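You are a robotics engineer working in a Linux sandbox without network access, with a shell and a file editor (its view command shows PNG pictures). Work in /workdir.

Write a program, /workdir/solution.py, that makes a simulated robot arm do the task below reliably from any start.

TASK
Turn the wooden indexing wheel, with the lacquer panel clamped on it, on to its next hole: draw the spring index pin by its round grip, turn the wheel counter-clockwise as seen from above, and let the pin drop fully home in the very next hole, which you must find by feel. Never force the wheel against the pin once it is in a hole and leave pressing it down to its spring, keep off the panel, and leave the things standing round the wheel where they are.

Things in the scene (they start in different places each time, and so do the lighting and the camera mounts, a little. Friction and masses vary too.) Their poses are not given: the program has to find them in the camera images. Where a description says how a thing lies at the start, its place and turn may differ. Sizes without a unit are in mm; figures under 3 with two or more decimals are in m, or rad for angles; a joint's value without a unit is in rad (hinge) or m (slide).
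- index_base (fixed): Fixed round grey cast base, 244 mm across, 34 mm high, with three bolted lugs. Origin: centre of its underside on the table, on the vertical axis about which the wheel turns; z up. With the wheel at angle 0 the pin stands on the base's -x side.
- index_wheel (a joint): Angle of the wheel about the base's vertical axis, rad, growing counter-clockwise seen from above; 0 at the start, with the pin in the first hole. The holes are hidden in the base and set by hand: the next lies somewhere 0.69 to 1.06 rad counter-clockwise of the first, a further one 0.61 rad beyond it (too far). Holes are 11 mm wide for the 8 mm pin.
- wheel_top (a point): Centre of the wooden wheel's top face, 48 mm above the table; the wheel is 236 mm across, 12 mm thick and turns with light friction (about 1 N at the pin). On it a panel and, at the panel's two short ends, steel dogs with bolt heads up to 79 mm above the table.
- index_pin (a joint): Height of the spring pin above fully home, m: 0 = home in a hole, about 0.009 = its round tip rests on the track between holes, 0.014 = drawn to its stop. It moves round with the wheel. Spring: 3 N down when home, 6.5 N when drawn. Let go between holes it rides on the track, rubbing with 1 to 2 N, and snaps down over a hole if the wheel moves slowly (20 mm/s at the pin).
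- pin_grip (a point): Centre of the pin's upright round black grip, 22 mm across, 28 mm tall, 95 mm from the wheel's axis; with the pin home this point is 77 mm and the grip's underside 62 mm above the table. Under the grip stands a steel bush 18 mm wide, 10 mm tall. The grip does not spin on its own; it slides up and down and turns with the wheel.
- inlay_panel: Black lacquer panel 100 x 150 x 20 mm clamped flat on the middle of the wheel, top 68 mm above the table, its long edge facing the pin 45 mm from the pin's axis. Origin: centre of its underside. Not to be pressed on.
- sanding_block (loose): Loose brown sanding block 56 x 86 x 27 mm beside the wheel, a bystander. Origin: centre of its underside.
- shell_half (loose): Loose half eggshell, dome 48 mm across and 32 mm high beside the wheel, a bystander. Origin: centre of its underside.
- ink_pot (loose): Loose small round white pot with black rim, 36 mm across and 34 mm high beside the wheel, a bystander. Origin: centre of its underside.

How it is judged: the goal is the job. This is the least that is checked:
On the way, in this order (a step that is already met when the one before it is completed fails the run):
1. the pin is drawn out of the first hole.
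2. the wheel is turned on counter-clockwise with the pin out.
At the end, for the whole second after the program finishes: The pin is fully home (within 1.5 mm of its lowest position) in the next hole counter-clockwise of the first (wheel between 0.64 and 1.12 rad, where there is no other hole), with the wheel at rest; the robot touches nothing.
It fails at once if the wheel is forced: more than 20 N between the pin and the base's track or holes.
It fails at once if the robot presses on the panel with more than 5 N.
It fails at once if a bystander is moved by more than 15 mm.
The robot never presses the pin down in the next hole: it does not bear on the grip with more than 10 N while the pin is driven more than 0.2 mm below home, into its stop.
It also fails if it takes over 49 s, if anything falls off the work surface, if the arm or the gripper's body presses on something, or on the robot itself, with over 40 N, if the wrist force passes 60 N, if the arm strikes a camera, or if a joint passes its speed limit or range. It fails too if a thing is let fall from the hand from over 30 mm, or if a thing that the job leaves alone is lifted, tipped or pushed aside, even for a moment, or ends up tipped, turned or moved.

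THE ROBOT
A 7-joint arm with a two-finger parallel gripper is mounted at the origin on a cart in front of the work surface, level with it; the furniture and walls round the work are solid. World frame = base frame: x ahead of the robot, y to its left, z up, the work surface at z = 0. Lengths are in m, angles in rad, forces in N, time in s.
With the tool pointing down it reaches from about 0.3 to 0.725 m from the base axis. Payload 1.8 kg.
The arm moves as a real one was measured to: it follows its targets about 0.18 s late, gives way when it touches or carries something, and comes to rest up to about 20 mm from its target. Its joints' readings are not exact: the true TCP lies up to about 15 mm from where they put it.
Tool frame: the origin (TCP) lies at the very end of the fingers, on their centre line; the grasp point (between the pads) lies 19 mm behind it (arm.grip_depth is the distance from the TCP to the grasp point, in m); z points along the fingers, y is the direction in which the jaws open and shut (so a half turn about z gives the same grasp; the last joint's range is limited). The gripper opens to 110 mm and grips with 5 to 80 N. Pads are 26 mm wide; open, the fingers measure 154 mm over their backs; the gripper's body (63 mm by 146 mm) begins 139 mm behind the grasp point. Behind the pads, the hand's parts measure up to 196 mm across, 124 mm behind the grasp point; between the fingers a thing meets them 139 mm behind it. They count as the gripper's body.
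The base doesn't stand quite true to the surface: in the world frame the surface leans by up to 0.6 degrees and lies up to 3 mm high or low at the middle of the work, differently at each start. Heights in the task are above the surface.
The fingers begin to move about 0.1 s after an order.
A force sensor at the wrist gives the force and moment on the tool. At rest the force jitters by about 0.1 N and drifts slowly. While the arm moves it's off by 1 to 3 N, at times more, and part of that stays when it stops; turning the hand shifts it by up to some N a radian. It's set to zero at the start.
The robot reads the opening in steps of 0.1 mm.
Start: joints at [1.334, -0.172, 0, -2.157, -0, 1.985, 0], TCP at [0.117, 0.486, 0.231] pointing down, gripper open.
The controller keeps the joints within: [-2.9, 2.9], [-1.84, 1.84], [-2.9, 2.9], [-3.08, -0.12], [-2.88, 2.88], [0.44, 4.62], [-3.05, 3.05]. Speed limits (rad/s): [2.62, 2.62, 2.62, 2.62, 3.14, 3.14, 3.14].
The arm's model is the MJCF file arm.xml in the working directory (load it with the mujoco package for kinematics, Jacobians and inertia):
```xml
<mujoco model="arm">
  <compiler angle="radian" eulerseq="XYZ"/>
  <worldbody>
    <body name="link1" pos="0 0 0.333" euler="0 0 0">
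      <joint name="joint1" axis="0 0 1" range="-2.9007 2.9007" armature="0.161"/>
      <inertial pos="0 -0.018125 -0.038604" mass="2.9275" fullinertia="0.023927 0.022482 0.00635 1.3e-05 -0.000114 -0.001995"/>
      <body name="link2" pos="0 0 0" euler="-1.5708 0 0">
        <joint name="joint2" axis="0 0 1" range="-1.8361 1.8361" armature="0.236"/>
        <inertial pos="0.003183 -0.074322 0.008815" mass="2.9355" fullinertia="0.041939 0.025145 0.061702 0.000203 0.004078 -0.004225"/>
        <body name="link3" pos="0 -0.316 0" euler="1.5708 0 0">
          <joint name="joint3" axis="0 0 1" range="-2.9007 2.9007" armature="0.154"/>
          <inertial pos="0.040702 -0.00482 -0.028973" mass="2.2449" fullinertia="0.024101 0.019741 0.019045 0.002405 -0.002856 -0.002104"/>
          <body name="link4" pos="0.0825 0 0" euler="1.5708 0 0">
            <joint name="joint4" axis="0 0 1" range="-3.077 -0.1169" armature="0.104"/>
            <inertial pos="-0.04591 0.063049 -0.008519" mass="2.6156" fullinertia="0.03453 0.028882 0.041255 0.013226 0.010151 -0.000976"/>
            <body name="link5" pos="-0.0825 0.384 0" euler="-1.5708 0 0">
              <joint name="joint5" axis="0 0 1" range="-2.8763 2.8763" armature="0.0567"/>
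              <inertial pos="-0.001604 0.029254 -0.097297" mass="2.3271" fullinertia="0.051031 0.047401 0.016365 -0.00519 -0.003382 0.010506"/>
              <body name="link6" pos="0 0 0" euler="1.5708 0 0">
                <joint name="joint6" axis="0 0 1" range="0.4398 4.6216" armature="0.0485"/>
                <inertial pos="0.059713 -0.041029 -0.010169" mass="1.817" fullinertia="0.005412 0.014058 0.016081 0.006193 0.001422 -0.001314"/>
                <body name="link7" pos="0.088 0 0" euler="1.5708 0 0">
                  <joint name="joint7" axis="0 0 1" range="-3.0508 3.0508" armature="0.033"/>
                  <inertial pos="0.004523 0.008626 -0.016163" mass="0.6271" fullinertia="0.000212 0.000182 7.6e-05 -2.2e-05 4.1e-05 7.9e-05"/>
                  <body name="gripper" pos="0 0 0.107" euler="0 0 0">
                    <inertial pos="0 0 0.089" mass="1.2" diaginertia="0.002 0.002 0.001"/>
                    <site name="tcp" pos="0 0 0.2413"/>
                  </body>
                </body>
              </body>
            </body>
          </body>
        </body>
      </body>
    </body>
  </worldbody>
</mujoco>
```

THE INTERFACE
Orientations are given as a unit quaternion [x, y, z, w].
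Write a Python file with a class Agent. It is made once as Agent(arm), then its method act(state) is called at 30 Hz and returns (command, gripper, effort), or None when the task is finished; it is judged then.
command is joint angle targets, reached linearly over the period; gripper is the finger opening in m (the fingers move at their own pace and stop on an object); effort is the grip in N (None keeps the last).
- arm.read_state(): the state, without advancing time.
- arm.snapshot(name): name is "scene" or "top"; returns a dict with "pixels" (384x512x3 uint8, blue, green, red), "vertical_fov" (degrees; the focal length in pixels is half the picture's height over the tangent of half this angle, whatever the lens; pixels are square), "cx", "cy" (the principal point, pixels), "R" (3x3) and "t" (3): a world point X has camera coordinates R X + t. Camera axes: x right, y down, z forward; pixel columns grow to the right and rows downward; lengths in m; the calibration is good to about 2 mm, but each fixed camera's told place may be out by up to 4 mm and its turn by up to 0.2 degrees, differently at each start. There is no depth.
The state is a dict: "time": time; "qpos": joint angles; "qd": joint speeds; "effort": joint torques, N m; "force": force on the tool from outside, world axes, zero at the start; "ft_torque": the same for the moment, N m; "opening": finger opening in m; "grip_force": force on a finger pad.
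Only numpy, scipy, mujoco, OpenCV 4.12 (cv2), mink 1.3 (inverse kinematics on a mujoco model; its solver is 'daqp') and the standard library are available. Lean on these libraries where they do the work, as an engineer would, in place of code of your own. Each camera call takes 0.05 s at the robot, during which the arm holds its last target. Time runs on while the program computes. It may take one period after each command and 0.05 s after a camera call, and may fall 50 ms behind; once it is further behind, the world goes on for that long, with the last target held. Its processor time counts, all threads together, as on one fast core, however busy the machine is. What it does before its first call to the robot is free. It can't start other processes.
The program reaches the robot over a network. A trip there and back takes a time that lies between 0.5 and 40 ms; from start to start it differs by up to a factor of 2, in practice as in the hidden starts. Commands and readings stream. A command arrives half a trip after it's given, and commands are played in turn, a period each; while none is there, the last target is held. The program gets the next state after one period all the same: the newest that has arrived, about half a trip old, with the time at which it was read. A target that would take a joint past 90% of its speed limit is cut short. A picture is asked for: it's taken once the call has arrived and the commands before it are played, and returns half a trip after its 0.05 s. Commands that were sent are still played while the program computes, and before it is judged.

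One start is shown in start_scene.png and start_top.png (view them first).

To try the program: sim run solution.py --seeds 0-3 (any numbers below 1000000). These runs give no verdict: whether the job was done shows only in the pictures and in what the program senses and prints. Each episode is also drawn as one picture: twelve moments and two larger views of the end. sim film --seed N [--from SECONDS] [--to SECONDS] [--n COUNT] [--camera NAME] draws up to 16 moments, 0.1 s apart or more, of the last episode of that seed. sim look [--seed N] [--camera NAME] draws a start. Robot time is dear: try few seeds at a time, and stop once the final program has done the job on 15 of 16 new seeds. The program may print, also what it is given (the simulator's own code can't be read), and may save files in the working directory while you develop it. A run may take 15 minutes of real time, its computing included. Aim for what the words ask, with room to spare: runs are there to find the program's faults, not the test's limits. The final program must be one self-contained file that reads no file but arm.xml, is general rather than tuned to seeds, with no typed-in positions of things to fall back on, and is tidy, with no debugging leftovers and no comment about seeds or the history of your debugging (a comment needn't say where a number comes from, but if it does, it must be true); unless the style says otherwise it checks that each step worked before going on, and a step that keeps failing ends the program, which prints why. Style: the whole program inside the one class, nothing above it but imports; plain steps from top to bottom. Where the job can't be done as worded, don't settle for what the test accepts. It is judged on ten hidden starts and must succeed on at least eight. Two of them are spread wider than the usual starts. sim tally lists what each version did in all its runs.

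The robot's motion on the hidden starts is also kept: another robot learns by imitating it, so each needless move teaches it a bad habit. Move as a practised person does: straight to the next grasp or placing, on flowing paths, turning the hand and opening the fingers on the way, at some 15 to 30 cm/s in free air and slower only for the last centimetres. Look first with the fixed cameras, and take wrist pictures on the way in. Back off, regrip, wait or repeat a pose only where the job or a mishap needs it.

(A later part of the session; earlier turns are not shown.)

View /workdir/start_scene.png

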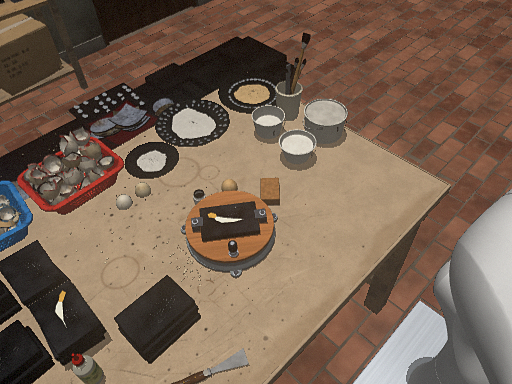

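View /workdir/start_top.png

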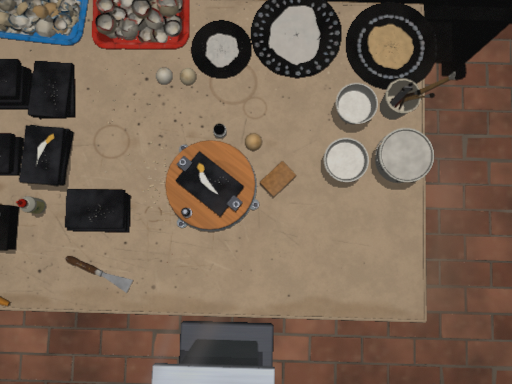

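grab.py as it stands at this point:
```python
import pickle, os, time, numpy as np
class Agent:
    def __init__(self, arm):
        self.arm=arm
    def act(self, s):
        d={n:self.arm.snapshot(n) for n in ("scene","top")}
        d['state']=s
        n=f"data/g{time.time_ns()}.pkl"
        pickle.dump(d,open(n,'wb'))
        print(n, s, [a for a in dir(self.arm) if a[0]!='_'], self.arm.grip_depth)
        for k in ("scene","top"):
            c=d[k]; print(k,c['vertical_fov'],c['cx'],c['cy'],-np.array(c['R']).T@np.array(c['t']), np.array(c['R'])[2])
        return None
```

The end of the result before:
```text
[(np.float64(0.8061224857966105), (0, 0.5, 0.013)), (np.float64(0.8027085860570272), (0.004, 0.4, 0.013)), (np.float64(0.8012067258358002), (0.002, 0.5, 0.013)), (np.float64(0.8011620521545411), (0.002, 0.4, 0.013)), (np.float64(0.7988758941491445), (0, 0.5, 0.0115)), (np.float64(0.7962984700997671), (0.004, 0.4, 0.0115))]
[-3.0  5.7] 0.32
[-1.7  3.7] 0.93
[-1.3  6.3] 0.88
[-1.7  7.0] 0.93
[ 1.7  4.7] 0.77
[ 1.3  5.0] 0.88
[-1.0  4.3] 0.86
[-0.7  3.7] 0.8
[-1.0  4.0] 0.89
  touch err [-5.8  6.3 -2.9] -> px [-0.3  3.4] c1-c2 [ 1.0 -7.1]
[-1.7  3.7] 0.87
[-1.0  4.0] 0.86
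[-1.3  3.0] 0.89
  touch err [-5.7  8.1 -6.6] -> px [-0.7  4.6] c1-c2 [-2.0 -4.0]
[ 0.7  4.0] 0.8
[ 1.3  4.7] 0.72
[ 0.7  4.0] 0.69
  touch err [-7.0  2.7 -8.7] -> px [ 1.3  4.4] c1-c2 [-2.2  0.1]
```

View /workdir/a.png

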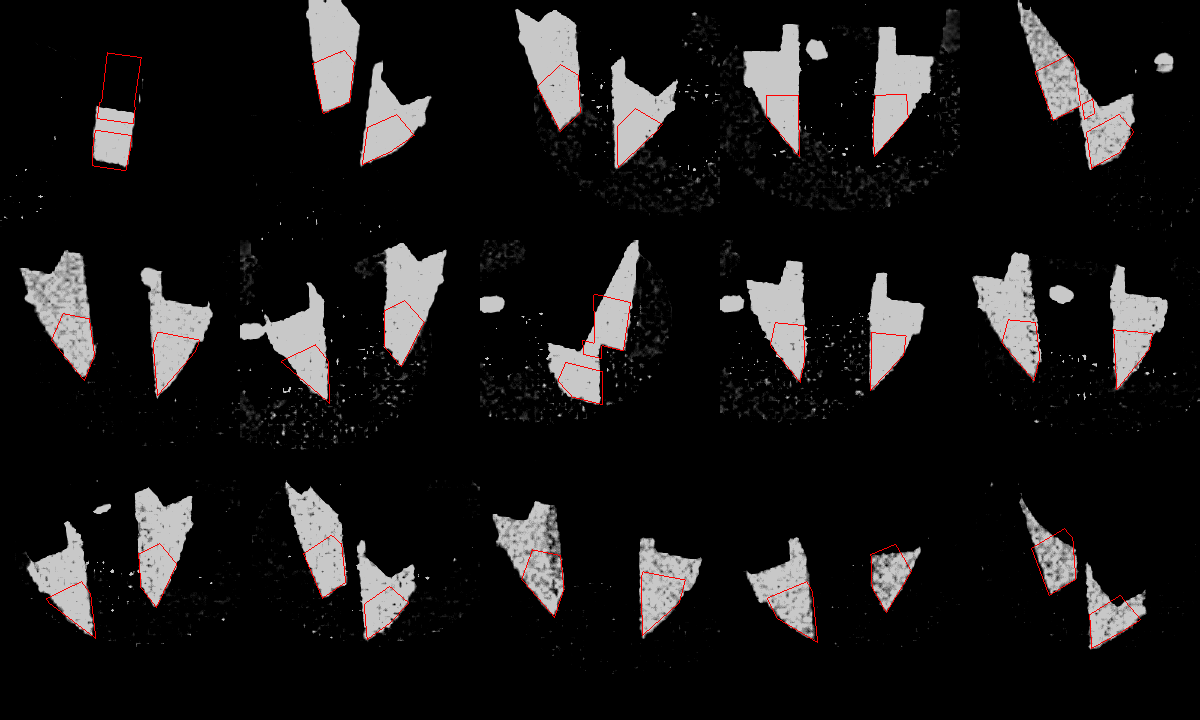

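```bash
cd /workdir; cat > solution.py <<'E'
import cv2
import mink
import mujoco
import numpy as np
from scipy.interpolate import CubicHermiteSpline
from scipy.optimize import least_squares
from scipy.spatial.transform import Rotation


class Agent:
    """Draws the index pin, turns the wheel off its hole, sets the pin down on the
    track and pushes it on slowly with one finger until it is felt to lock."""

    DT = 1 / 30
    UP = np.array([0.0, 0.0, 1.0])

    # The wheel and its pin (m, rad, N).
    WHEEL_R, WHEEL_Z = 0.118, 0.048
    PIN_R, GRIP_Z, GRIP_WIDTH = 0.095, 0.077, 0.022
    TRACK_LIFT, DRAWN_LIFT = 0.009, 0.013
    SPRING_HOME, SPRING_RATE = 3.0, 250.0
    HOLE_FIRST, HOLE_LAST = 0.69, 1.06

    # The hand: fingertip heights, jaw openings, forces and speeds.
    HOVER_Z, GRASP_Z, CLEAR_Z = 0.12, 0.068, 0.15
    OPEN, LOOSE = 0.056, 0.034
    GRIP_FORCE, FORCE_LIMIT = 15.0, 11.0
    TRAVEL_SPEED, FEEL_SPEED = 0.28, 0.018
    RELEASE_ANGLE = 0.42

    # The arm's servo as identified: joint and flange stiffness and damping,
    # joint friction and standing torque (N m), and delay in periods.
    JOINT_K = np.array([40.0, 30, 50, 25, 35, 25, 10])
    JOINT_D = np.array([4.0, 6, 5, 5, 3, 2, 1])
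    FLANGE_K = np.array([400.0, 400, 400, 15, 15, 15])
    FLANGE_D = np.array([37.0, 37, 37, 2, 2, 2])
    FRICTION = np.array([0.72, 1.13, 0.7, 0.93, 0.73, 0.82, 0.43])
    BIAS = np.array([0.0, -1.35, 0.1, 0.65, 0.2, 0.15, 0.0])
    DELAY = 4

    def __init__(self, arm):
        self.arm = arm
        cv2.setNumThreads(1)
        self.model = mujoco.MjModel.from_xml_path("arm.xml")
        self.data = mujoco.MjData(self.model)
        self.config = mink.Configuration(self.model)
        self.tool_task = mink.FrameTask("tcp", "site", position_cost=1.0, orientation_cost=0.5)
        self.elbow_task = mink.PostureTask(self.model, cost=[0, 0, 0.05, 0, 0, 0, 0])
        self.elbow_task.set_target(np.zeros(7))
        self.limits = [mink.ConfigurationLimit(self.model)]
        self.trim = np.zeros(3)
        self.steps = self.job()

    def act(self, state):
        self.state = state
        self.tcp = self.tool_pose(state["qpos"])[0]
        return next(self.steps, None)

    # ---------------------------------------------------------------- the job

    def job(self):
        self.config.update(self.state["qpos"])
        rot = self.tool_pose(self.state["qpos"])[1]
        self.yaw = np.arctan2(rot[1, 0], rot[0, 0])
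        self.restart_from(self.tcp)

        for _ in range(3):
            if self.find_wheel():
                break
        else:
            print("Stopped: the wheel and its pin were not found in the pictures.")
            return

        yield from self.travel_to_pin()

        for _ in range(3):
            fault = yield from self.lower_round_grip()
            fault = fault or (yield from self.close_on_grip())
            fault = fault or (yield from self.draw_pin())
            fault = fault or (yield from self.turn_off_hole())
            if not fault or self.turned() > 0.1:
                break
            print(f"Backing off: {fault}.")
            yield from self.let_go(self.HOVER_Z)

        fault = fault or (yield from self.feel_for_hole())
        angle = self.turned()
        yield from self.let_go(self.CLEAR_Z)
        print(f"Stopped: {fault}." if fault else f"The pin locked in the next hole, {angle:.2f} rad on.")

    def find_wheel(self):
        """Locates the wheel's axis and the pin's bearing with both fixed cameras."""
        top, scene = self.arm.snapshot("top"), self.arm.snapshot("scene")
        top_centre, top_fit = self.fit_rim(top, self.rough_centre(top))
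        scene_centre, scene_fit = self.fit_rim(scene, top_centre)
        self.bearing, pin_found = self.pin_bearing(top, top_centre)
        if top_fit < 0.6 or scene_fit < 0.5 or not pin_found:
            return False
        to_pin = self.PIN_R * self.radial(0)[:2]
        self.centre = (top_centre + scene_centre) / 2
        self.pin = np.r_[self.centre + to_pin, self.GRASP_Z]
        self.pin_in_scene = np.r_[scene_centre + to_pin, self.GRASP_Z]
        ring = scene_centre + 0.105 * self.unit(np.linspace(0, 2 * np.pi, 90))[None]
        self.wood = [np.median(self.sample(scene, measure, ring, self.WHEEL_Z))
                     for measure in self.yellowness(scene["pixels"])]
        return True

    def travel_to_pin(self):
        """One curve to just above the pin, the jaws turning to lie along the pin's path."""
        start, hover = self.target, np.r_[self.pin[:2], self.HOVER_Z]
        heading = np.arctan2(hover[1], hover[0])
        wrist = (heading - self.bearing + np.pi / 2) % np.pi - np.pi / 2
        self.grasp_yaw = heading - wrist
        corner = np.r_[hover[:2] + 0.15 * (start - hover)[:2], start[2]]
        s = np.linspace(0, 1, 60)[:, None]
        curve = (1 - s) ** 2 * start + 2 * s * (1 - s) * corner + s ** 2 * hover
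        along = np.r_[0, np.cumsum(np.linalg.norm(np.diff(curve, axis=0), axis=1))]
        ramp, start_yaw = 0.6, self.yaw
        duration = along[-1] / self.TRAVEL_SPEED + ramp
        t = self.fractions(duration) * duration
        speed = self.ease(t / ramp) * self.ease((duration - t) / ramp)
        for done in np.cumsum(speed) / speed.sum():
            point = [np.interp(done * along[-1], along, axis) for axis in curve.T]
            yield self.drive(point, start_yaw + done * (self.grasp_yaw - start_yaw), self.OPEN)

    def lower_round_grip(self):
        """Lines the fingers up with the pin as the scene camera sees both, on the way down."""
        for _ in range(self.DELAY - 1):
            yield self.drive(self.target, self.yaw, self.OPEN)
        cam = self.arm.snapshot("scene")
        offset = self.finger_offset(cam, self.arm.read_state())
        goal = self.pin.copy()
        if offset is None:
            print("The fingers are hidden from the camera: going by the joint readings.")
        else:
            sight = self.pin + np.asarray(cam["R"]).T @ cam["t"]
            sight /= np.linalg.norm(sight)
            shift = self.pin_in_scene - self.pin - offset
            goal += shift - sight * (sight @ shift)
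        start, rest = self.target, self.state["force"]
        for s in self.fractions(0.9):
            share = self.ease(np.array([1.5 * s, 1.5 * s, s]))
            yield self.drive(start + share * (goal - start), self.grasp_yaw, self.OPEN)
            if np.linalg.norm(self.state["force"] - rest) > 8:
                return "the fingers met something on the way down"

    def close_on_grip(self):
        """Closes gently, so that a finger that arrives first only draws the hand over."""
        for s in self.fractions(0.7):
            if s < 0.3:
                self.tare = self.state["force"]
            opening = np.interp(s, [0, 0.2, 0.85], [self.OPEN, 0.04, 0.012])
            yield self.drive(self.target, self.yaw, opening, give=self.tangent(0) * (s > 0.3))
        for _ in range(15):
            if self.holding() and self.state["grip_force"] > 0.6 * self.GRIP_FORCE:
                self.restart_from(self.tcp)
                self.centre = (self.tcp - self.PIN_R * self.radial(0))[:2]
                self.home_z = self.tcp[2]
                return None
            yield self.drive(self.target, self.yaw, 0.0, give=self.tangent(0))
        return "the jaws did not close on the grip"

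    def draw_pin(self):
        for t in self.fractions(2.0) * 2.0:
            lift = self.DRAWN_LIFT * self.ease(t / 0.5)
            yield self.drive_round(0.0, lift, 0.0, self.spring_load(lift))
            risen, pull = self.tcp[2] - self.home_z, -self.force()[2]
            if not self.holding():
                return "the grip slipped out of the jaws"
            if pull > self.FORCE_LIMIT + 3:
                return "the pin would not draw"
            if risen > self.TRACK_LIFT + 0.002 and pull > self.SPRING_HOME:
                return None
        return "the pin's spring was not felt"

    def turn_off_hole(self):
        """Turns well short of the nearest place for a hole and sets the pin on the track."""
        duration = 1.1
        rate = self.FEEL_SPEED / self.PIN_R * duration
        sweep = CubicHermiteSpline([0, 1], [0, self.RELEASE_ANGLE], [0, rate])
        for s in self.fractions(duration):
            angle = float(sweep(s))
            lift = np.interp(s, [0.7, 1], [self.DRAWN_LIFT, self.TRACK_LIFT])
            yield self.drive_round(angle, lift, 0.0, self.spring_load(lift) + self.tangent(angle))
            if self.push() > self.FORCE_LIMIT:
                return "the wheel would not turn"
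        if not self.holding() or self.turned() < self.RELEASE_ANGLE / 2:
            return "the wheel did not follow the hand"

    def feel_for_hole(self):
        """Pushes the grip on with the rear finger, the jaws loose so that the pin is free
        to drop. It has locked when the push rises while the hand stops gaining ground."""
        slack = (self.LOOSE - self.GRIP_WIDTH) / 2 / self.PIN_R
        step = self.FEEL_SPEED / self.PIN_R * self.DT
        angles, pushes = [], []
        for n, angle in enumerate(np.arange(self.RELEASE_ANGLE + step, self.HOLE_LAST + 0.35, step)):
            lift = np.interp(n, [0, 15], [self.TRACK_LIFT, 0.003])
            yield self.drive_round(angle, lift, self.LOOSE, 2.0 * self.tangent(angle))
            angles.append(self.turned())
            pushes.append(self.push())
            in_range = angles[-1] > self.HOLE_FIRST - 0.08
            if np.mean(pushes[-2:]) > self.FORCE_LIMIT:
                return None if in_range else "the wheel jammed short of the next hole"
            if in_range and n > 20:
                rise = np.mean(pushes[-3:]) - np.median(pushes[-40:-10])
                stalled = angles[-1] - angles[-7] < 0.35 * 6 * step
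                if stalled and rise > 3.0:
                    return None
            if angles[-1] > self.HOLE_LAST + slack + 0.12:
                break
        return "no hole was felt"

    def let_go(self, height):
        """Takes the load off the pin, opens the jaws and rises clear."""
        self.restart_from(self.tcp)
        for n in range(30):
            yield self.drive(self.target, self.yaw, self.OPEN)
            if self.state["opening"] > self.OPEN - 0.012:
                break
        start = self.target
        for s in self.fractions(0.8):
            point = start + self.UP * (height - start[2]) * self.ease(s)
            yield self.drive(point, self.yaw, self.OPEN)
        for _ in range(self.DELAY):
            yield self.drive(self.target, self.yaw, self.OPEN)

    # ---------------------------------------------------------------- feel and geometry

    def holding(self):
        return abs(self.state["opening"] - self.GRIP_WIDTH + 0.002) < 0.005

    def force(self):
        return self.state["force"] - self.tare

    def push(self):
        """Force with which the hand drives the wheel on."""
        return -self.force() @ self.tangent(self.turned())

    def turned(self):
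        """The hand's angle round the wheel's axis, from the first hole."""
        arm = np.r_[self.tcp[:2] - self.centre, 0]
        return np.arctan2(arm @ self.tangent(0), arm @ self.radial(0))

    def spring_load(self, lift):
        return (self.SPRING_HOME + self.SPRING_RATE * lift) * self.UP

    def radial(self, angle):
        return np.r_[self.unit(self.bearing + angle), 0]

    def tangent(self, angle):
        return self.radial(angle + np.pi / 2)

    @staticmethod
    def unit(angle):
        return np.stack([np.cos(angle), np.sin(angle)], axis=-1)

    @staticmethod
    def ease(s):
        return 0.5 - 0.5 * np.cos(np.pi * np.clip(s, 0, 1))

    def fractions(self, duration):
        return np.linspace(0, 1, round(duration / self.DT) + 1)[1:]

    # ---------------------------------------------------------------- the arm

    def tool_pose(self, q):
        self.data.qpos[:] = q
        mujoco.mj_kinematics(self.model, self.data)
        site = self.data.site("tcp")
        return site.xpos.copy(), site.xmat.reshape(3, 3).copy()

    def solve_ik(self, point, yaw):
        rot = mink.SO3.from_matrix(Rotation.from_euler("xz", [np.pi, yaw]).as_matrix())
        self.tool_task.set_target(mink.SE3.from_rotation_and_translation(rot, point))
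        for _ in range(3):
            step = mink.solve_ik(self.config, [self.tool_task, self.elbow_task], 1.0, "daqp",
                                 damping=1e-6, limits=self.limits)
            self.config.integrate_inplace(step, 1.0)
        return self.config.q.copy()

    def restart_from(self, point):
        """Begins a new path at rest at this point."""
        self.target = point.copy()
        self.path = [(self.solve_ik(self.target, self.yaw), self.target)] * (self.DELAY + 1)

    def drive_round(self, angle, lift, opening, load):
        """One period on the pin's circle; the wheel itself settles the radius while it is held."""
        point = np.r_[self.centre, self.home_z + lift] + self.PIN_R * self.radial(angle)
        give = self.radial(angle) * (opening < self.GRIP_WIDTH)
        return self.drive(point, self.grasp_yaw + angle, opening, give, load)

    def drive(self, point, yaw, opening, give=(0, 0, 0), load=(0, 0, 0)):
        """One period's command. The servo is soft, so the joint targets lead the path by
        enough to supply the damping, the friction, the expected load and a slow trim.
        Errors along the unit vector `give` are left alone."""
        self.target, self.yaw = np.array(point, dtype=float), yaw
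        q = self.solve_ik(self.target, yaw)
        self.path = self.path[1:] + [(q, self.target)]
        vel = (q - self.path[-2][0]) / self.DT
        acc = (q - 2 * self.path[-2][0] + self.path[-3][0]) / self.DT ** 2
        error = self.path[0][1] - self.tcp
        error -= np.multiply(give, np.dot(give, error))

        self.data.qpos[:] = q
        mujoco.mj_forward(self.model, self.data)
        flange, tip, inertial = np.zeros((6, 7)), np.zeros((6, 7)), np.zeros(7)
        mujoco.mj_jacBody(self.model, self.data, flange[:3], flange[3:], self.model.body("gripper").id)
        mujoco.mj_jacSite(self.model, self.data, tip[:3], tip[3:], self.model.site("tcp").id)
        mujoco.mj_mulM(self.model, self.data, inertial, acc)
        stiffness = np.diag(self.JOINT_K) + flange.T * self.FLANGE_K @ flange
        damping = np.diag(self.JOINT_D) + flange.T * self.FLANGE_D @ flange

        slowness = 1 / (1 + (np.linalg.norm(tip[:3] @ vel) / 0.05) ** 2)
        self.trim = np.clip(self.trim + 1200 * self.DT * slowness * np.clip(error, -0.003, 0.003), -5, 5)
        wanted = vel + 1.5 * np.linalg.pinv(tip)[:, :3] @ error
        torque = (damping @ vel + inertial + self.BIAS + 0.85 * self.FRICTION * np.tanh(wanted / 0.01)
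                  + tip[:3].T @ (self.trim + load))
        return q + np.linalg.solve(stiffness, torque), opening, self.GRIP_FORCE

    # ---------------------------------------------------------------- the cameras

    @staticmethod
    def focal(cam):
        return cam["pixels"].shape[0] / 2 / np.tan(np.radians(cam["vertical_fov"]) / 2)

    def project(self, cam, points):
        p = points @ np.asarray(cam["R"]).T + cam["t"]
        return self.focal(cam) * p[..., :2] / p[..., 2:] + [cam["cx"], cam["cy"]]

    def sample(self, cam, image, xy, z):
        """The image's values at a grid of world points at height z."""
        pixels = self.project(cam, np.dstack([xy, np.full(xy.shape[:2], z)]))
        return cv2.remap(image, pixels.astype(np.float32), None, cv2.INTER_LINEAR)

    @staticmethod
    def warmth(cam):
        """High on the wood, middling on the table, low on steel and lacquer, in light or shade."""
        blue, _, red = cv2.split(cam["pixels"].astype(np.float32))
        return (red - blue) / (red + blue + 20)

    @staticmethod
    def yellowness(pixels):
        """Depth of yellow and hue; the ochre fingers exceed the wood in both."""
        blue, green, red = cv2.split(pixels.astype(np.float32))
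        return (green - blue) / (red + green + blue + 15), (green - blue) / (np.abs(red - blue) + 5)

    def rough_centre(self, cam):
        """The place within reach that best matches a wooden ring of the wheel's size."""
        cell = 0.004
        grid = np.dstack(np.mgrid[0.15:1.0:cell, -0.55:0.55:cell])
        plan = self.sample(cam, self.warmth(cam), grid, self.WHEEL_Z)
        r = np.hypot(*np.mgrid[-36:37, -36:37]) * cell
        wood = (r > 0.095) & (r < 0.115)
        rest = (r < 0.045) | ((r > 0.122) & (r < 0.14))
        score = cv2.filter2D(plan, -1, (wood / wood.sum() - rest / rest.sum()).astype(np.float32))
        return grid[np.unravel_index(score.argmax(), score.shape)]

    def fit_rim(self, cam, centre):
        """The centre of the wheel's rim, and the share of the rim that fits a circle."""
        warmth = self.warmth(cam)
        rays = self.unit(np.linspace(0, 2 * np.pi, 120, endpoint=False))
        radii = self.WHEEL_R + np.arange(-0.016, 0.016, 0.0005)
        for _ in range(3):
            profiles = self.sample(cam, warmth, centre + rays[:, None] * radii[:, None], self.WHEEL_Z)
            slope = np.gradient(cv2.GaussianBlur(profiles, (13, 1), 2.5), axis=1)
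            rim = centre + rays * radii[slope.argmin(axis=1), None]
            fit = least_squares(lambda c: np.linalg.norm(rim - c[:2], axis=1) - c[2],
                                [*centre, self.WHEEL_R], loss="cauchy", f_scale=0.001, x_scale=0.01)
            centre = fit.x[:2]
        return centre, np.mean(np.abs(fit.fun) < 0.002)

    def pin_bearing(self, cam, centre):
        """The pin is the dark spot with wood on both sides, a quarter turn from the dogs."""
        warmth = self.warmth(cam)
        angles = np.arange(0, 2 * np.pi, 0.005)

        def ring(offsets, z):
            points = centre + self.PIN_R * self.unit(angles + np.array(offsets)[:, None])
            return self.sample(cam, warmth, points, z).mean(axis=0)

        wood = ring([-0.5, -0.35, -0.22, 0.22, 0.35, 0.5], self.WHEEL_Z)
        spot = ring([-0.06, 0, 0.06], self.GRIP_Z)
        dogs = ring([-np.pi / 2, np.pi / 2], 0.07)
        best = np.argmax(wood - spot - dogs)
        if spot[best] > 0.6 * wood[best]:
            return 0.0, False
        pin = centre + self.PIN_R * self.unit(angles[best])
        patch = np.dstack(np.mgrid[-18:19, -18:19]) * 0.001
        disc = np.linalg.norm(patch, axis=2) < 0.018
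        for _ in range(3):
            shade = 1 - self.sample(cam, warmth, pin + patch, 0.072) / wood[best]
            weight = np.clip(shade, 0.25, 0.6) - 0.25
            pin = pin + np.average(patch[disc], axis=0, weights=weight[disc])
        x, y = pin - centre
        return np.arctan2(y, x), abs(np.hypot(x, y) - self.PIN_R) < 0.008

    def finger_offset(self, cam, state):
        """How far the fingertips are seen from where the joints put them, square to the
        line of sight, or None if too little of them shows."""
        tcp, rot = self.tool_pose(state["qpos"])
        half, zoom, search = 40, 3, 12
        middle = np.round(self.project(cam, tcp))
        crop = cv2.getRectSubPix(cam["pixels"], (2 * half + 1,) * 2, tuple(middle))
        depth, hue = self.yellowness(cv2.resize(crop, None, fx=zoom, fy=zoom))
        seen = np.minimum((depth - 0.95 * self.wood[0]) / 0.03, (hue - self.wood[1] - 0.08) / 0.05)
        seen = np.clip(0.5 + seen / 2, 0, 1).astype(np.float32)

        def wedges(length, margin):
            image = np.zeros(seen.shape, np.float32)
            for side in (-1, 1):
                corners = np.array([[x, side * (state["opening"] / 2 + y), -z]
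                                    for x in (-0.013 - margin, 0.013 + margin)
                                    for z in (-margin, length)
                                    for y in (-margin, 0.001 + 0.48 * max(z, 0) + margin)])
                pixels = (self.project(cam, tcp + corners @ rot.T) - middle + half + 0.5) * zoom - 0.5
                cv2.fillConvexPoly(image, cv2.convexHull(np.round(pixels * 16).astype(np.int32)), 1, shift=4)
            return image

        edge = search * zoom
        template = (wedges(0.035, 0.008) * (2 * wedges(0.08, 0) - 1))[edge:-edge, edge:-edge]
        match = cv2.matchTemplate(seen, template, cv2.TM_CCORR) / np.sum(template > 0)
        _, share, _, place = cv2.minMaxLoc(match)
        distance = (np.asarray(cam["R"]) @ tcp + cam["t"])[2]
        shift = (np.array(place) - edge) / zoom * distance / self.focal(cam)
        if share < 0.2 or np.linalg.norm(shift) > 0.028:
            return None
        return np.asarray(cam["R"]).T @ np.r_[shift, 0]
E
cat > mkdev.py <<'E'
s=open('solution.py').read().replace('class Agent:','class Base:')
s=s.replace('        if share < 0.2','        print("share",round(share,2),"shift",shift.round(4))\n        if share < 0.2')
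s+='''

class Rec:
    def __init__(s,arm,pics): s.a,s.p=arm,pics
    def read_state(s): return s.a.read_state()
    def snapshot(s,n):
        c=s.a.snapshot(n); s.p.append((n,c,s.a.read_state())); return c

class Agent(Base):
    def __init__(self,arm):
        self.log=[]; self.pics=[]
        super().__init__(Rec(arm,self.pics))
    def act(self,state):
        r=super().act(state)
        if r is None:
            import pickle,time
            self.arm.snapshot('scene')
            n=f"data/s{time.time_ns()}.pkl"; print(n,'pin',self.pin.round(3),'bearing',round(self.bearing,2))
            pickle.dump(dict(log=self.log,pics=self.pics,centre=self.centre,bearing=self.bearing,pin_in_scene=self.pin_in_scene),open(n,'wb'))
        else:
            g=self.steps.gi_yieldfrom
            self.log.append(dict(state,cmd=r[0],tcp=self.tcp,ref=self.path[0][1],trim=self.trim,tag=g.__name__,ang=self.turned(),tare=getattr(self,'tare',np.zeros(3))))
        return r
'''
open('dev.py','w').write(s)
E
cat > show.py <<'E'
import pickle,glob,sys,numpy as np
np.set_printoptions(precision=1,suppress=True,linewidth=200,floatmode='fixed',sign=' ')
d=pickle.load(open(sys.argv[1] if '/' in sys.argv[1] else sorted(glob.glob('data/s*.pkl'))[int(sys.argv[1])],'rb'))
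for l in d['log'][::int(sys.argv[2])]:
    if l['tag']=='travel_to_pin' and len(sys.argv)<4: continue
    a=d['bearing']+l['ang']; B=np.array([[np.cos(a),np.sin(a),0],[-np.sin(a),np.cos(a),0],[0,0,1]])
    print(f"{l['time']:.2f} {l['tag'][:6]} a={l['ang']:.3f} z={l['tcp'][2]*1e3:.1f} e",B@(l['tcp']-l['ref'])*1e3,'tr',B@l['trim'],'F',B@(l['force']-l['tare']),f"Tz {l['ft_torque'][2]:.3f}",round(l['opening']*1e3,1),round(l['grip_force'],1))
E
python mkdev.py; sim run dev.py --seeds 0-2; python show.py -1 2
```

```text
seed 0: ran (12.9 s)
  peaks (forces smoothed over 0.04 s; joint_speed as a share of its limit): {'wrist_N': 9.11, 'joint_speed': 0.25}
  printed:
    share 0.82 shift [0.0041 0.0114]
    The pin locked in the next hole, 1.09 rad on.
    data/s1799217441485800211.pkl pin [0.567 0.036 0.068] bearing 1.36
seed 1: ran (12.05 s)
  peaks (forces smoothed over 0.04 s; joint_speed as a share of its limit): {'wrist_N': 10.9, 'joint_speed': 0.3}
  printed:
    share 0.43 shift [-0.0071  0.0142]
    The pin locked in the next hole, 0.92 rad on.
    data/s1799217440066732666.pkl pin [ 0.426 -0.038  0.068] bearing -2.52
seed 2: ran (12.66 s)
  peaks (forces smoothed over 0.04 s; joint_speed as a share of its limit): {'wrist_N': 9.59, 'joint_speed': 0.26}
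  printed:
    share 0.88 shift [-0.0033  0.0148]
    The pin locked in the next hole, 1.04 rad on.
    data/s1799217440756319899.pkl pin [ 0.523 -0.008  0.068] bearing 1.68
seed 0 drawn, picture: /workdir/pics/film_15_0.png
seed 1 drawn, picture: /workdir/pics/film_15_1.png
seed 2 drawn, picture: /workdir/pics/film_15_2.png
3 run
3.06 lower_ a=0.028 z=119.1 e [-0.2  2.5 -1.2] tr [ 0.1 -0.6  0.3] F [-0.2 -0.4 -0.4] Tz -0.001 56.0 0.0
3.12 lower_ a=0.023 z=119.4 e [ 0.0  2.2 -0.6] tr [ 0.1 -0.8  0.4] F [ 0.6 -0.2 -0.3] Tz -0.001 56.0 0.0
3.26 lower_ a=0.012 z=120.4 e [ 0.3  1.2  0.4] tr [ 0.1 -0.9  0.4] F [ 0.0 -0.1  0.2] Tz 0.003 56.0 0.0
3.33 lower_ a=0.009 z=120.7 e [ 0.3  0.9  0.7] tr [ 0.1 -1.0  0.3] F [-0.3 -0.4  0.1] Tz 0.002 56.0 0.0
3.39 lower_ a=0.007 z=120.4 e [ 0.5  0.9  1.1] tr [ 0.1 -1.0  0.3] F [-0.1  0.6  0.8] Tz 0.002 56.0 0.0
3.46 lower_ a=-0.004 z=119.0 e [ 0.7  0.4  1.5] tr [ 0.1 -1.0  0.3] F [ 0.3  0.3  0.8] Tz -0.004 56.0 0.0
3.52 lower_ a=-0.019 z=116.1 e [ 0.9 -0.3  1.6] tr [ 0.1 -1.0  0.2] F [ 0.3 -0.3 -0.1] Tz 0.004 56.0 0.0
3.59 lower_ a=-0.035 z=112.0 e [ 0.8 -0.8  1.5] tr [ 0.1 -1.0  0.2] F [ 0.4  0.6  0.4] Tz 0.006 56.0 0.0
3.66 lower_ a=-0.051 z=107.0 e [ 0.7 -1.2  1.2] tr [ 0.1 -1.0  0.2] F [-0.4  0.5 -0.3] Tz 0.000 56.0 0.0
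3.73 lower_ a=-0.066 z=101.5 e [ 0.5 -1.6  0.9] tr [ 0.1 -1.0  0.1] F [-0.4  0.8  0.3] Tz 0.000 56.0 0.0
3.79 lower_ a=-0.077 z=95.6 e [ 0.4 -1.8  0.5] tr [ 0.1 -0.9  0.1] F [-0.7 -0.4  0.3] Tz 0.001 56.0 0.0
3.86 lower_ a=-0.083 z=89.9 e [ 0.4 -1.8  0.1] tr [ 0.1 -0.9  0.1] F [ 0.0 -0.5 -0.2] Tz -0.004 56.0 0.0
3.92 lower_ a=-0.084 z=84.6 e [ 0.5 -1.7 -0.1] tr [ 0.1 -0.8  0.1] F [ 0.5  0.4 -0.7] Tz 0.008 56.0 0.0
3.99 lower_ a=-0.083 z=80.1 e [ 0.5 -1.6 -0.2] tr [ 0.0 -0.7  0.1] F [ 0.9  0.4  0.1] Tz -0.007 56.0 0.0
4.06 lower_ a=-0.081 z=76.6 e [ 0.4 -1.4 -0.2] tr [ 0.0 -0.6  0.1] F [-0.3 -0.2  0.3] Tz 0.003 56.0 0.0
4.12 close_ a=-0.079 z=74.3 e [ 0.4 -1.2 -0.1] tr [-0.0 -0.5  0.2] F [ 0.0  0.0  0.0] Tz -0.011 56.0 0.0
4.19 close_ a=-0.077 z=73.3 e [ 0.3 -1.0  0.1] tr [-0.0 -0.4  0.1] F [ 0.0  0.0  0.0] Tz -0.003 56.0 0.0
4.26 close_ a=-0.076 z=73.2 e [ 0.2 -1.0  0.3] tr [-0.1 -0.4  0.1] F [ 0.0  0.0  0.0] Tz 0.001 54.9 0.0
4.33 close_ a=-0.076 z=73.3 e [ 0.3 -1.0  0.3] tr [-0.1 -0.3  0.1] F [-0.1 -0.3  0.0] Tz -0.006 49.4 0.0
4.39 close_ a=-0.076 z=73.2 e [ 0.2 -1.0  0.3] tr [-0.1 -0.3  0.1] F [-0.3  0.2  0.1] Tz 0.002 42.5 0.0
4.46 close_ a=-0.076 z=73.3 e [ 0.3 -1.0  0.3] tr [-0.1 -0.3  0.1] F [-0.0  0.1 -0.0] Tz 0.000 37.5 0.0
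4.53 close_ a=-0.076 z=73.2 e [ 0.3 -1.0  0.3] tr [-0.1 -0.3  0.0] F [ 0.2  0.1  0.1] Tz 0.001 33.1 0.0
4.59 close_ a=-0.076 z=73.2 e [ 0.3 -1.0  0.3] tr [-0.1 -0.3  0.0] F [-0.1 -0.1  0.0] Tz -0.002 28.9 0.0
4.66 close_ a=-0.076 z=73.2 e [ 0.3 -1.0  0.3] tr [-0.2 -0.3 -0.0] F [-0.2 -2.7 -0.4] Tz -0.008 24.8 1.2
4.72 close_ a=-0.077 z=73.2 e [ 0.3 -1.0  0.3] tr [-0.2 -0.3 -0.0] F [ 0.7 -3.9 -1.4] Tz 0.011 20.7 2.8
4.79 close_ a=-0.081 z=73.3 e [ 0.3 -1.4  0.3] tr [-0.2 -0.3 -0.1] F [ 0.2 -2.8 -1.9] Tz -0.011 19.4 15.0
4.86 draw_p a=-0.000 z=73.3 e [-0.0 -0.0  0.0] tr [-0.2 -0.3 -0.1] F [ 0.0 -2.7 -2.0] Tz -0.005 19.4 15.0
4.92 draw_p a=-0.000 z=73.3 e [ 0.0 -0.0  0.0] tr [-0.2 -0.3 -0.1] F [ 0.0 -2.7 -1.8] Tz -0.003 19.4 15.0
4.99 draw_p a=-0.004 z=73.6 e [ 0.1 -0.4 -0.3] tr [-0.2 -0.3 -0.1] F [-0.6 -1.0 -4.8] Tz -0.002 19.4 15.0
5.06 draw_p a=-0.005 z=74.0 e [ 0.1 -0.4 -1.5] tr [-0.2 -0.3 -0.0] F [-1.0 -0.3 -5.3] Tz -0.004 19.4 15.0
5.12 draw_p a=-0.005 z=75.1 e [ 0.1 -0.4 -2.7] tr [-0.2 -0.3  0.1] F [-1.3  0.7 -5.7] Tz -0.001 19.4 15.0
5.19 draw_p a=-0.004 z=77.0 e [ 0.1 -0.4 -3.4] tr [-0.2 -0.2  0.3] F [-2.3 -0.0 -5.8] Tz 0.004 19.4 15.0
5.26 draw_p a=-0.004 z=79.5 e [ 0.1 -0.4 -3.6] tr [-0.2 -0.2  0.5] F [-1.8 -0.3 -5.4] Tz 0.004 19.4 15.0
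5.33 draw_p a=-0.004 z=81.9 e [ 0.0 -0.4 -3.2] tr [-0.2 -0.2  0.7] F [-1.4  0.1 -6.5] Tz 0.004 19.4 15.0
5.39 draw_p a=-0.004 z=83.6 e [-0.0 -0.4 -2.6] tr [-0.2 -0.1  1.0] F [-1.0  0.3 -6.1] Tz -0.011 19.4 15.0
5.46 draw_p a=-0.005 z=84.3 e [-0.0 -0.4 -2.0] tr [-0.2 -0.1  1.1] F [-1.9  0.7 -5.9] Tz -0.005 19.4 15.0
5.53 turn_o a=-0.005 z=84.4 e [-0.0 -0.5 -1.9] tr [-0.2 -0.1  1.3] F [-1.8  0.7 -6.2] Tz 0.009 19.4 15.0
5.59 turn_o a=-0.005 z=84.4 e [ 0.0 -0.5 -1.9] tr [-0.2 -0.0  1.4] F [-1.6  1.0 -6.3] Tz 0.007 19.4 15.0
5.66 turn_o a=-0.003 z=84.4 e [-0.0 -0.6 -1.8] tr [-0.2  0.0  1.5] F [-0.8 -1.4 -6.5] Tz -0.028 19.4 15.0
5.72 turn_o a=0.003 z=84.9 e [-0.2 -1.1 -1.4] tr [-0.2  0.1  1.6] F [-0.2 -1.3 -6.0] Tz -0.088 19.4 15.0
5.79 turn_o a=0.016 z=85.5 e [-0.2 -1.4 -0.8] tr [-0.2  0.1  1.7] F [-0.5 -1.0 -6.0] Tz -0.103 19.4 15.0
5.86 turn_o a=0.040 z=85.9 e [-0.2 -1.3 -0.3] tr [-0.2  0.2  1.7] F [-0.1 -0.8 -6.7] Tz -0.101 19.4 15.0
5.92 turn_o a=0.070 z=86.3 e [-0.2 -0.8  0.0] tr [-0.2  0.2  1.7] F [ 0.3 -1.5 -5.3] Tz -0.074 19.4 15.0
5.99 turn_o a=0.106 z=86.6 e [-0.3 -0.3  0.3] tr [-0.2  0.3  1.7] F [ 1.3 -1.8 -6.4] Tz -0.052 19.4 15.0
6.06 turn_o a=0.142 z=86.8 e [-0.2  0.0  0.5] tr [-0.2  0.3  1.7] F [ 0.6 -1.3 -6.8] Tz -0.041 19.4 15.0
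6.12 turn_o a=0.177 z=86.9 e [-0.3  0.2  0.6] tr [-0.2  0.3  1.7] F [ 1.1 -0.5 -6.6] Tz -0.050 19.4 15.0
6.19 turn_o a=0.214 z=86.9 e [-0.3  0.3  0.6] tr [-0.2  0.3  1.6] F [ 0.1 -0.4 -6.6] Tz -0.049 19.4 15.0
6.26 turn_o a=0.251 z=86.8 e [-0.3  0.5  0.6] tr [-0.2  0.3  1.6] F [ 0.4  0.7 -6.3] Tz -0.061 19.4 15.0
6.33 turn_o a=0.287 z=86.7 e [-0.2  0.7  0.4] tr [-0.2  0.2  1.6] F [ 0.4  0.5 -5.5] Tz -0.058 19.4 15.0
6.39 turn_o a=0.322 z=86.4 e [-0.1  0.8  0.5] tr [-0.1  0.2  1.6] F [ 0.1 -0.4 -6.3] Tz -0.045 19.4 15.0
6.46 turn_o a=0.353 z=85.5 e [ 0.0  0.9  0.4] tr [-0.1  0.2  1.5] F [-1.2 -0.2 -6.9] Tz -0.047 19.4 15.0
6.53 turn_o a=0.381 z=84.6 e [ 0.0  0.9  0.3] tr [-0.1  0.1  1.5] F [-1.2  0.6 -6.2] Tz -0.047 19.4 15.0
6.59 feel_f a=0.405 z=83.8 e [ 0.1  1.0  0.3] tr [-0.1  0.0  1.5] F [-0.9  0.2 -6.7] Tz -0.027 19.4 15.0
6.66 feel_f a=0.423 z=83.0 e [ 0.1  1.0  0.3] tr [-0.1 -0.0  1.5] F [-0.7 -1.2 -5.8] Tz -0.037 19.4 15.0
6.72 feel_f a=0.441 z=82.0 e [ 0.2  1.4 -0.3] tr [-0.1 -0.1  1.5] F [-1.0 -1.5 -1.8] Tz -0.007 21.0 1.5
6.79 feel_f a=0.470 z=80.5 e [ 0.7  2.9 -1.0] tr [-0.2 -0.3  1.5] F [-0.6  0.4 -0.2] Tz 0.004 30.6 0.0
6.86 feel_f a=0.499 z=79.2 e [ 1.3  4.5 -1.5] tr [-0.2 -0.5  1.6] F [-0.4  0.2  0.7] Tz -0.005 33.1 0.0
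6.92 feel_f a=0.508 z=78.9 e [ 1.3  4.2 -1.0] tr [-0.3 -0.6  1.7] F [-0.0 -0.1  1.2] Tz -0.005 33.8 0.4
6.99 feel_f a=0.510 z=79.2 e [ 1.0  3.2  0.1] tr [-0.4 -0.8  1.7] F [-0.4 -0.9  0.3] Tz 0.002 33.9 0.6
7.06 feel_f a=0.511 z=79.2 e [ 0.7  2.0  0.9] tr [-0.4 -1.0  1.7] F [-0.1 -0.7  0.2] Tz -0.010 34.1 0.6
7.12 feel_f a=0.511 z=78.9 e [ 0.5  0.9  1.4] tr [-0.5 -1.1  1.6] F [ 0.2 -0.6  1.0] Tz 0.006 34.1 0.6
7.19 feel_f a=0.512 z=78.7 e [ 0.3 -0.3  2.0] tr [-0.5 -1.1  1.5] F [ 0.2 -1.0  1.7] Tz -0.003 34.1 0.6
7.26 feel_f a=0.513 z=78.9 e [ 0.1 -1.4  2.6] tr [-0.5 -1.0  1.3] F [ 0.5 -1.3 -0.3] Tz -0.006 34.1 0.9
7.33 feel_f a=0.516 z=79.3 e [-0.1 -2.3  3.0] tr [-0.5 -0.8  1.1] F [ 0.0 -2.9 -1.4] Tz -0.009 34.1 1.4
7.39 feel_f a=0.517 z=79.0 e [-0.2 -3.4  2.7] tr [-0.5 -0.6  0.9] F [ 0.3 -2.5  0.5] Tz -0.008 34.1 1.6
7.46 feel_f a=0.517 z=78.7 e [-0.4 -4.5  2.4] tr [-0.5 -0.4  0.7] F [ 0.6 -2.9  0.4] Tz -0.002 34.1 1.7
7.53 feel_f a=0.519 z=78.7 e [-0.6 -5.6  2.5] tr [-0.5 -0.2  0.5] F [ 0.4 -3.9 -0.2] Tz -0.011 34.1 2.0
7.59 feel_f a=0.524 z=78.7 e [-0.6 -6.3  2.5] tr [-0.5  0.0  0.4] F [ 0.3 -3.4 -0.2] Tz -0.007 34.1 1.8
7.66 feel_f a=0.539 z=78.5 e [-0.6 -6.1  2.2] tr [-0.6  0.3  0.2] F [ 0.3 -3.1  0.8] Tz -0.006 34.1 2.0
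7.72 feel_f a=0.554 z=78.5 e [-0.6 -5.9  2.2] tr [-0.6  0.5  0.0] F [ 1.1 -2.9  0.4] Tz 0.001 34.1 1.8
7.79 feel_f a=0.571 z=78.5 e [-0.6 -5.5  2.2] tr [-0.6  0.8 -0.1] F [ 0.9 -3.6  1.2] Tz -0.006 34.1 1.8
7.86 feel_f a=0.590 z=78.4 e [-0.5 -4.8  2.1] tr [-0.6  1.0 -0.3] F [ 0.3 -4.2  1.6] Tz -0.013 34.1 2.0
7.92 feel_f a=0.613 z=77.9 e [-0.3 -3.9  1.7] tr [-0.5  1.3 -0.4] F [ 1.6 -4.3  1.9] Tz -0.004 34.1 2.7
7.99 feel_f a=0.622 z=78.0 e [-0.4 -4.2  1.7] tr [-0.5  1.5 -0.5] F [ 0.4 -2.6  1.4] Tz -0.012 34.1 2.0
8.06 feel_f a=0.637 z=78.1 e [-0.3 -4.0  1.8] tr [-0.5  1.7 -0.6] F [ 0.7 -3.4  1.3] Tz 0.001 34.1 1.6
8.12 feel_f a=0.660 z=77.8 e [-0.2 -3.0  1.6] tr [-0.5  2.0 -0.8] F [ 0.9 -3.6  2.7] Tz 0.003 34.1 2.4
8.19 feel_f a=0.676 z=78.0 e [-0.1 -2.6  1.7] tr [-0.4  2.2 -0.9] F [ 1.4 -4.2  2.2] Tz -0.009 34.1 2.3
8.26 feel_f a=0.694 z=77.9 e [ 0.0 -2.1  1.7] tr [-0.4  2.3 -1.0] F [-0.6 -4.9  2.0] Tz -0.017 34.1 2.4
8.32 feel_f a=0.712 z=77.9 e [ 0.1 -1.7  1.6] tr [-0.3  2.5 -1.1] F [-0.9 -3.7  2.9] Tz -0.007 34.1 2.2
8.39 feel_f a=0.729 z=77.8 e [ 0.2 -1.3  1.6] tr [-0.3  2.6 -1.2] F [-0.2 -3.7  2.4] Tz -0.018 34.1 1.6
8.46 feel_f a=0.752 z=77.2 e [ 0.4 -0.3  0.9] tr [-0.3  2.6 -1.3] F [ 0.7 -4.4  4.0] Tz -0.009 34.1 2.9
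8.53 feel_f a=0.761 z=77.7 e [ 0.3 -0.6  1.4] tr [-0.3  2.7 -1.4] F [ 1.1 -4.8  2.2] Tz -0.009 34.1 2.5
8.59 feel_f a=0.772 z=77.9 e [ 0.5 -0.7  1.6] tr [-0.3  2.7 -1.5] F [-0.3 -4.7  1.5] Tz -0.019 34.1 2.5
8.66 feel_f a=0.787 z=77.7 e [ 0.5 -0.6  1.4] tr [-0.3  2.8 -1.6] F [-0.8 -4.3  1.8] Tz -0.013 34.1 2.8
8.72 feel_f a=0.803 z=77.5 e [ 0.5 -0.2  1.3] tr [-0.3  2.8 -1.7] F [ 0.1 -5.0  3.9] Tz -0.014 34.1 2.6
8.79 feel_f a=0.819 z=77.6 e [ 0.6  0.1  1.3] tr [-0.3  2.8 -1.8] F [-0.4 -5.1  3.1] Tz -0.024 34.1 2.4
8.86 feel_f a=0.835 z=77.6 e [ 0.7  0.4  1.3] tr [-0.3  2.8 -1.9] F [ 0.1 -4.2  2.0] Tz -0.033 34.1 2.4
8.93 feel_f a=0.851 z=77.6 e [ 0.8  0.7  1.3] tr [-0.3  2.7 -2.0] F [-0.1 -3.7  3.6] Tz -0.016 34.1 2.3
8.99 feel_f a=0.867 z=77.4 e [ 0.9  1.1  1.2] tr [-0.3  2.7 -2.1] F [-0.6 -3.7  3.3] Tz -0.025 34.1 2.3
9.06 feel_f a=0.880 z=77.3 e [ 0.9  1.1  1.0] tr [-0.3  2.6 -2.1] F [ 0.3 -3.9  3.3] Tz -0.023 34.1 2.6
9.12 feel_f a=0.887 z=77.5 e [ 0.8  0.6  1.2] tr [-0.4  2.5 -2.2] F [-0.2 -4.6  3.8] Tz -0.030 34.1 2.3
9.19 feel_f a=0.902 z=77.4 e [ 0.9  0.8  1.1] tr [-0.4  2.5 -2.3] F [-0.1 -2.7  3.5] Tz -0.021 34.1 1.7
9.26 feel_f a=0.921 z=77.2 e [ 1.0  1.4  1.0] tr [-0.4  2.4 -2.4] F [ 0.6 -3.4  4.2] Tz -0.002 34.1 2.0
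9.32 feel_f a=0.936 z=77.3 e [ 1.1  1.7  1.1] tr [-0.5  2.3 -2.4] F [ 0.3 -4.1  3.5] Tz -0.018 34.1 2.2
9.39 feel_f a=0.951 z=77.4 e [ 1.3  1.8  1.1] tr [-0.5  2.2 -2.5] F [ 0.5 -3.1  3.6] Tz -0.025 34.1 2.2
9.46 feel_f a=0.965 z=77.3 e [ 1.3  2.0  1.0] tr [-0.6  2.1 -2.6] F [ 0.1 -3.7  3.7] Tz -0.019 34.1 2.4
9.53 feel_f a=0.978 z=77.3 e [ 1.3  2.0  1.0] tr [-0.6  1.9 -2.7] F [ 0.4 -3.9  3.2] Tz -0.018 34.1 2.3
9.59 feel_f a=0.994 z=76.8 e [ 1.6  2.4  0.5] tr [-0.7  1.8 -2.7] F [-1.5 -2.8  0.5] Tz -0.033 34.1 1.1
9.66 feel_f a=1.031 z=74.4 e [ 3.0  4.7 -1.8] tr [-0.7  1.6 -2.6] F [-1.0 -0.0  1.5] Tz -0.006 34.1 0.4
9.72 feel_f a=1.069 z=72.2 e [ 4.2  7.0 -4.1] tr [-0.7  1.4 -2.4] F [ 0.4  0.1  0.0] Tz -0.006 34.1 0.5
9.79 feel_f a=1.079 z=72.0 e [ 3.8  6.8 -4.3] tr [-0.7  1.1 -2.2] F [ 1.1 -4.2  2.3] Tz -0.016 34.1 2.4
9.86 feel_f a=1.076 z=72.7 e [ 3.5  5.3 -3.6] tr [-0.8  0.8 -2.0] F [ 1.0 -1.9 -0.9] Tz -0.001 34.1 1.4
9.93 feel_f a=1.077 z=72.7 e [ 3.4  4.2 -3.6] tr [-0.9  0.6 -1.8] F [ 0.2 -2.7 -1.4] Tz -0.022 34.1 1.6
9.99 feel_f a=1.080 z=72.7 e [ 3.2  3.3 -3.6] tr [-1.1  0.5 -1.6] F [ 0.5 -3.6 -1.7] Tz -0.039 34.1 2.0
10.06 feel_f a=1.082 z=72.7 e [ 3.0  2.3 -3.6] tr [-1.2  0.3 -1.4] F [-0.1 -4.8 -1.6] Tz -0.042 34.1 2.4
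10.12 feel_f a=1.083 z=72.8 e [ 2.8  1.2 -3.5] tr [-1.4  0.2 -1.2] F [-0.4 -5.0 -2.9] Tz -0.047 34.1 2.6
10.19 feel_f a=1.085 z=72.9 e [ 2.5  0.2 -3.4] tr [-1.6  0.2 -0.9] F [-0.2 -5.8 -3.0] Tz -0.055 34.1 3.0
10.26 feel_f a=1.086 z=72.9 e [ 2.3 -0.9 -3.4] tr [-1.8  0.3 -0.7] F [ 0.1 -5.6 -4.1] Tz -0.056 34.1 3.3
10.32 feel_f a=1.087 z=72.9 e [ 2.1 -2.0 -3.4] tr [-1.9  0.4 -0.5] F [-0.4 -6.3 -3.8] Tz -0.066 34.1 3.4
10.39 let_go a=1.089 z=72.9 e [ 0.0  0.0  0.0] tr [-2.0  0.5 -0.4] F [ 0.2 -6.9 -4.5] Tz -0.059 34.1 3.7
10.46 let_go a=1.090 z=72.9 e [-0.3  0.1  0.0] tr [-2.0  0.5 -0.4] F [ 0.4 -7.5 -4.7] Tz -0.055 34.1 4.0
10.53 let_go a=1.086 z=73.0 e [-0.7 -0.3  0.1] tr [-1.9  0.5 -0.4] F [ 0.5 -1.1 -1.0] Tz -0.003 35.6 0.5
10.59 let_go a=1.088 z=72.9 e [-0.8 -0.0  0.0] tr [-1.9  0.5 -0.4] F [ 0.6  0.9  0.3] Tz 0.002 49.6 0.0
10.66 let_go a=1.089 z=72.9 e [-0.9  0.1  0.0] tr [-1.8  0.5 -0.4] F [-0.2  0.7  0.3] Tz 0.006 54.4 0.0
10.72 let_go a=1.089 z=73.1 e [-1.0  0.0 -0.1] tr [-1.8  0.5 -0.4] F [ 0.2  0.9 -0.8] Tz 0.003 55.6 0.0
10.79 let_go a=1.082 z=75.2 e [-1.8 -0.7 -0.6] tr [-1.8  0.5 -0.4] F [ 0.4  2.4 -0.6] Tz -0.000 56.0 0.0
10.86 let_go a=1.074 z=79.9 e [-2.7 -1.4 -1.0] tr [-1.7  0.5 -0.4] F [-0.0  1.6 -1.1] Tz -0.003 56.0 0.0
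10.93 let_go a=1.075 z=86.8 e [-2.5 -1.3 -1.2] tr [-1.7  0.5 -0.4] F [-1.0  1.3 -1.3] Tz 0.000 56.0 0.0
10.99 let_go a=1.080 z=95.6 e [-2.0 -0.9 -1.1] tr [-1.7  0.5 -0.4] F [ 0.3  1.2 -0.9] Tz 0.004 56.0 0.0
11.06 let_go a=1.083 z=105.8 e [-1.6 -0.5 -0.6] tr [-1.7  0.5 -0.4] F [ 0.0 -0.1  0.1] Tz -0.000 56.0 0.0
11.12 let_go a=1.085 z=116.4 e [-1.3 -0.3 -0.1] tr [-1.7  0.5 -0.4] F [ 0.6  1.8  0.5] Tz -0.004 56.0 0.0
11.19 let_go a=1.087 z=126.6 e [-1.2 -0.2  0.4] tr [-1.7  0.5 -0.4] F [ 1.7  0.9 -0.1] Tz -0.012 56.0 0.0
11.26 let_go a=1.088 z=135.6 e [-1.1 -0.1  0.7] tr [-1.6  0.5 -0.4] F [ 0.1  1.7  1.3] Tz -0.003 56.0 0.0
11.32 let_go a=1.089 z=142.8 e [-0.9  0.0  0.7] tr [-1.6  0.5 -0.4] F [ 0.9  1.9  1.2] Tz -0.003 56.0 0.0
11.39 let_go a=1.090 z=147.6 e [-0.8  0.2  0.5] tr [-1.5  0.5 -0.5] F [ 0.2  1.0  1.2] Tz 0.001 56.0 0.0
11.46 let_go a=1.092 z=149.7 e [-0.6  0.3  0.1] tr [-1.5  0.5 -0.5] F [-0.2  0.6  1.0] Tz -0.001 56.0 0.0
```

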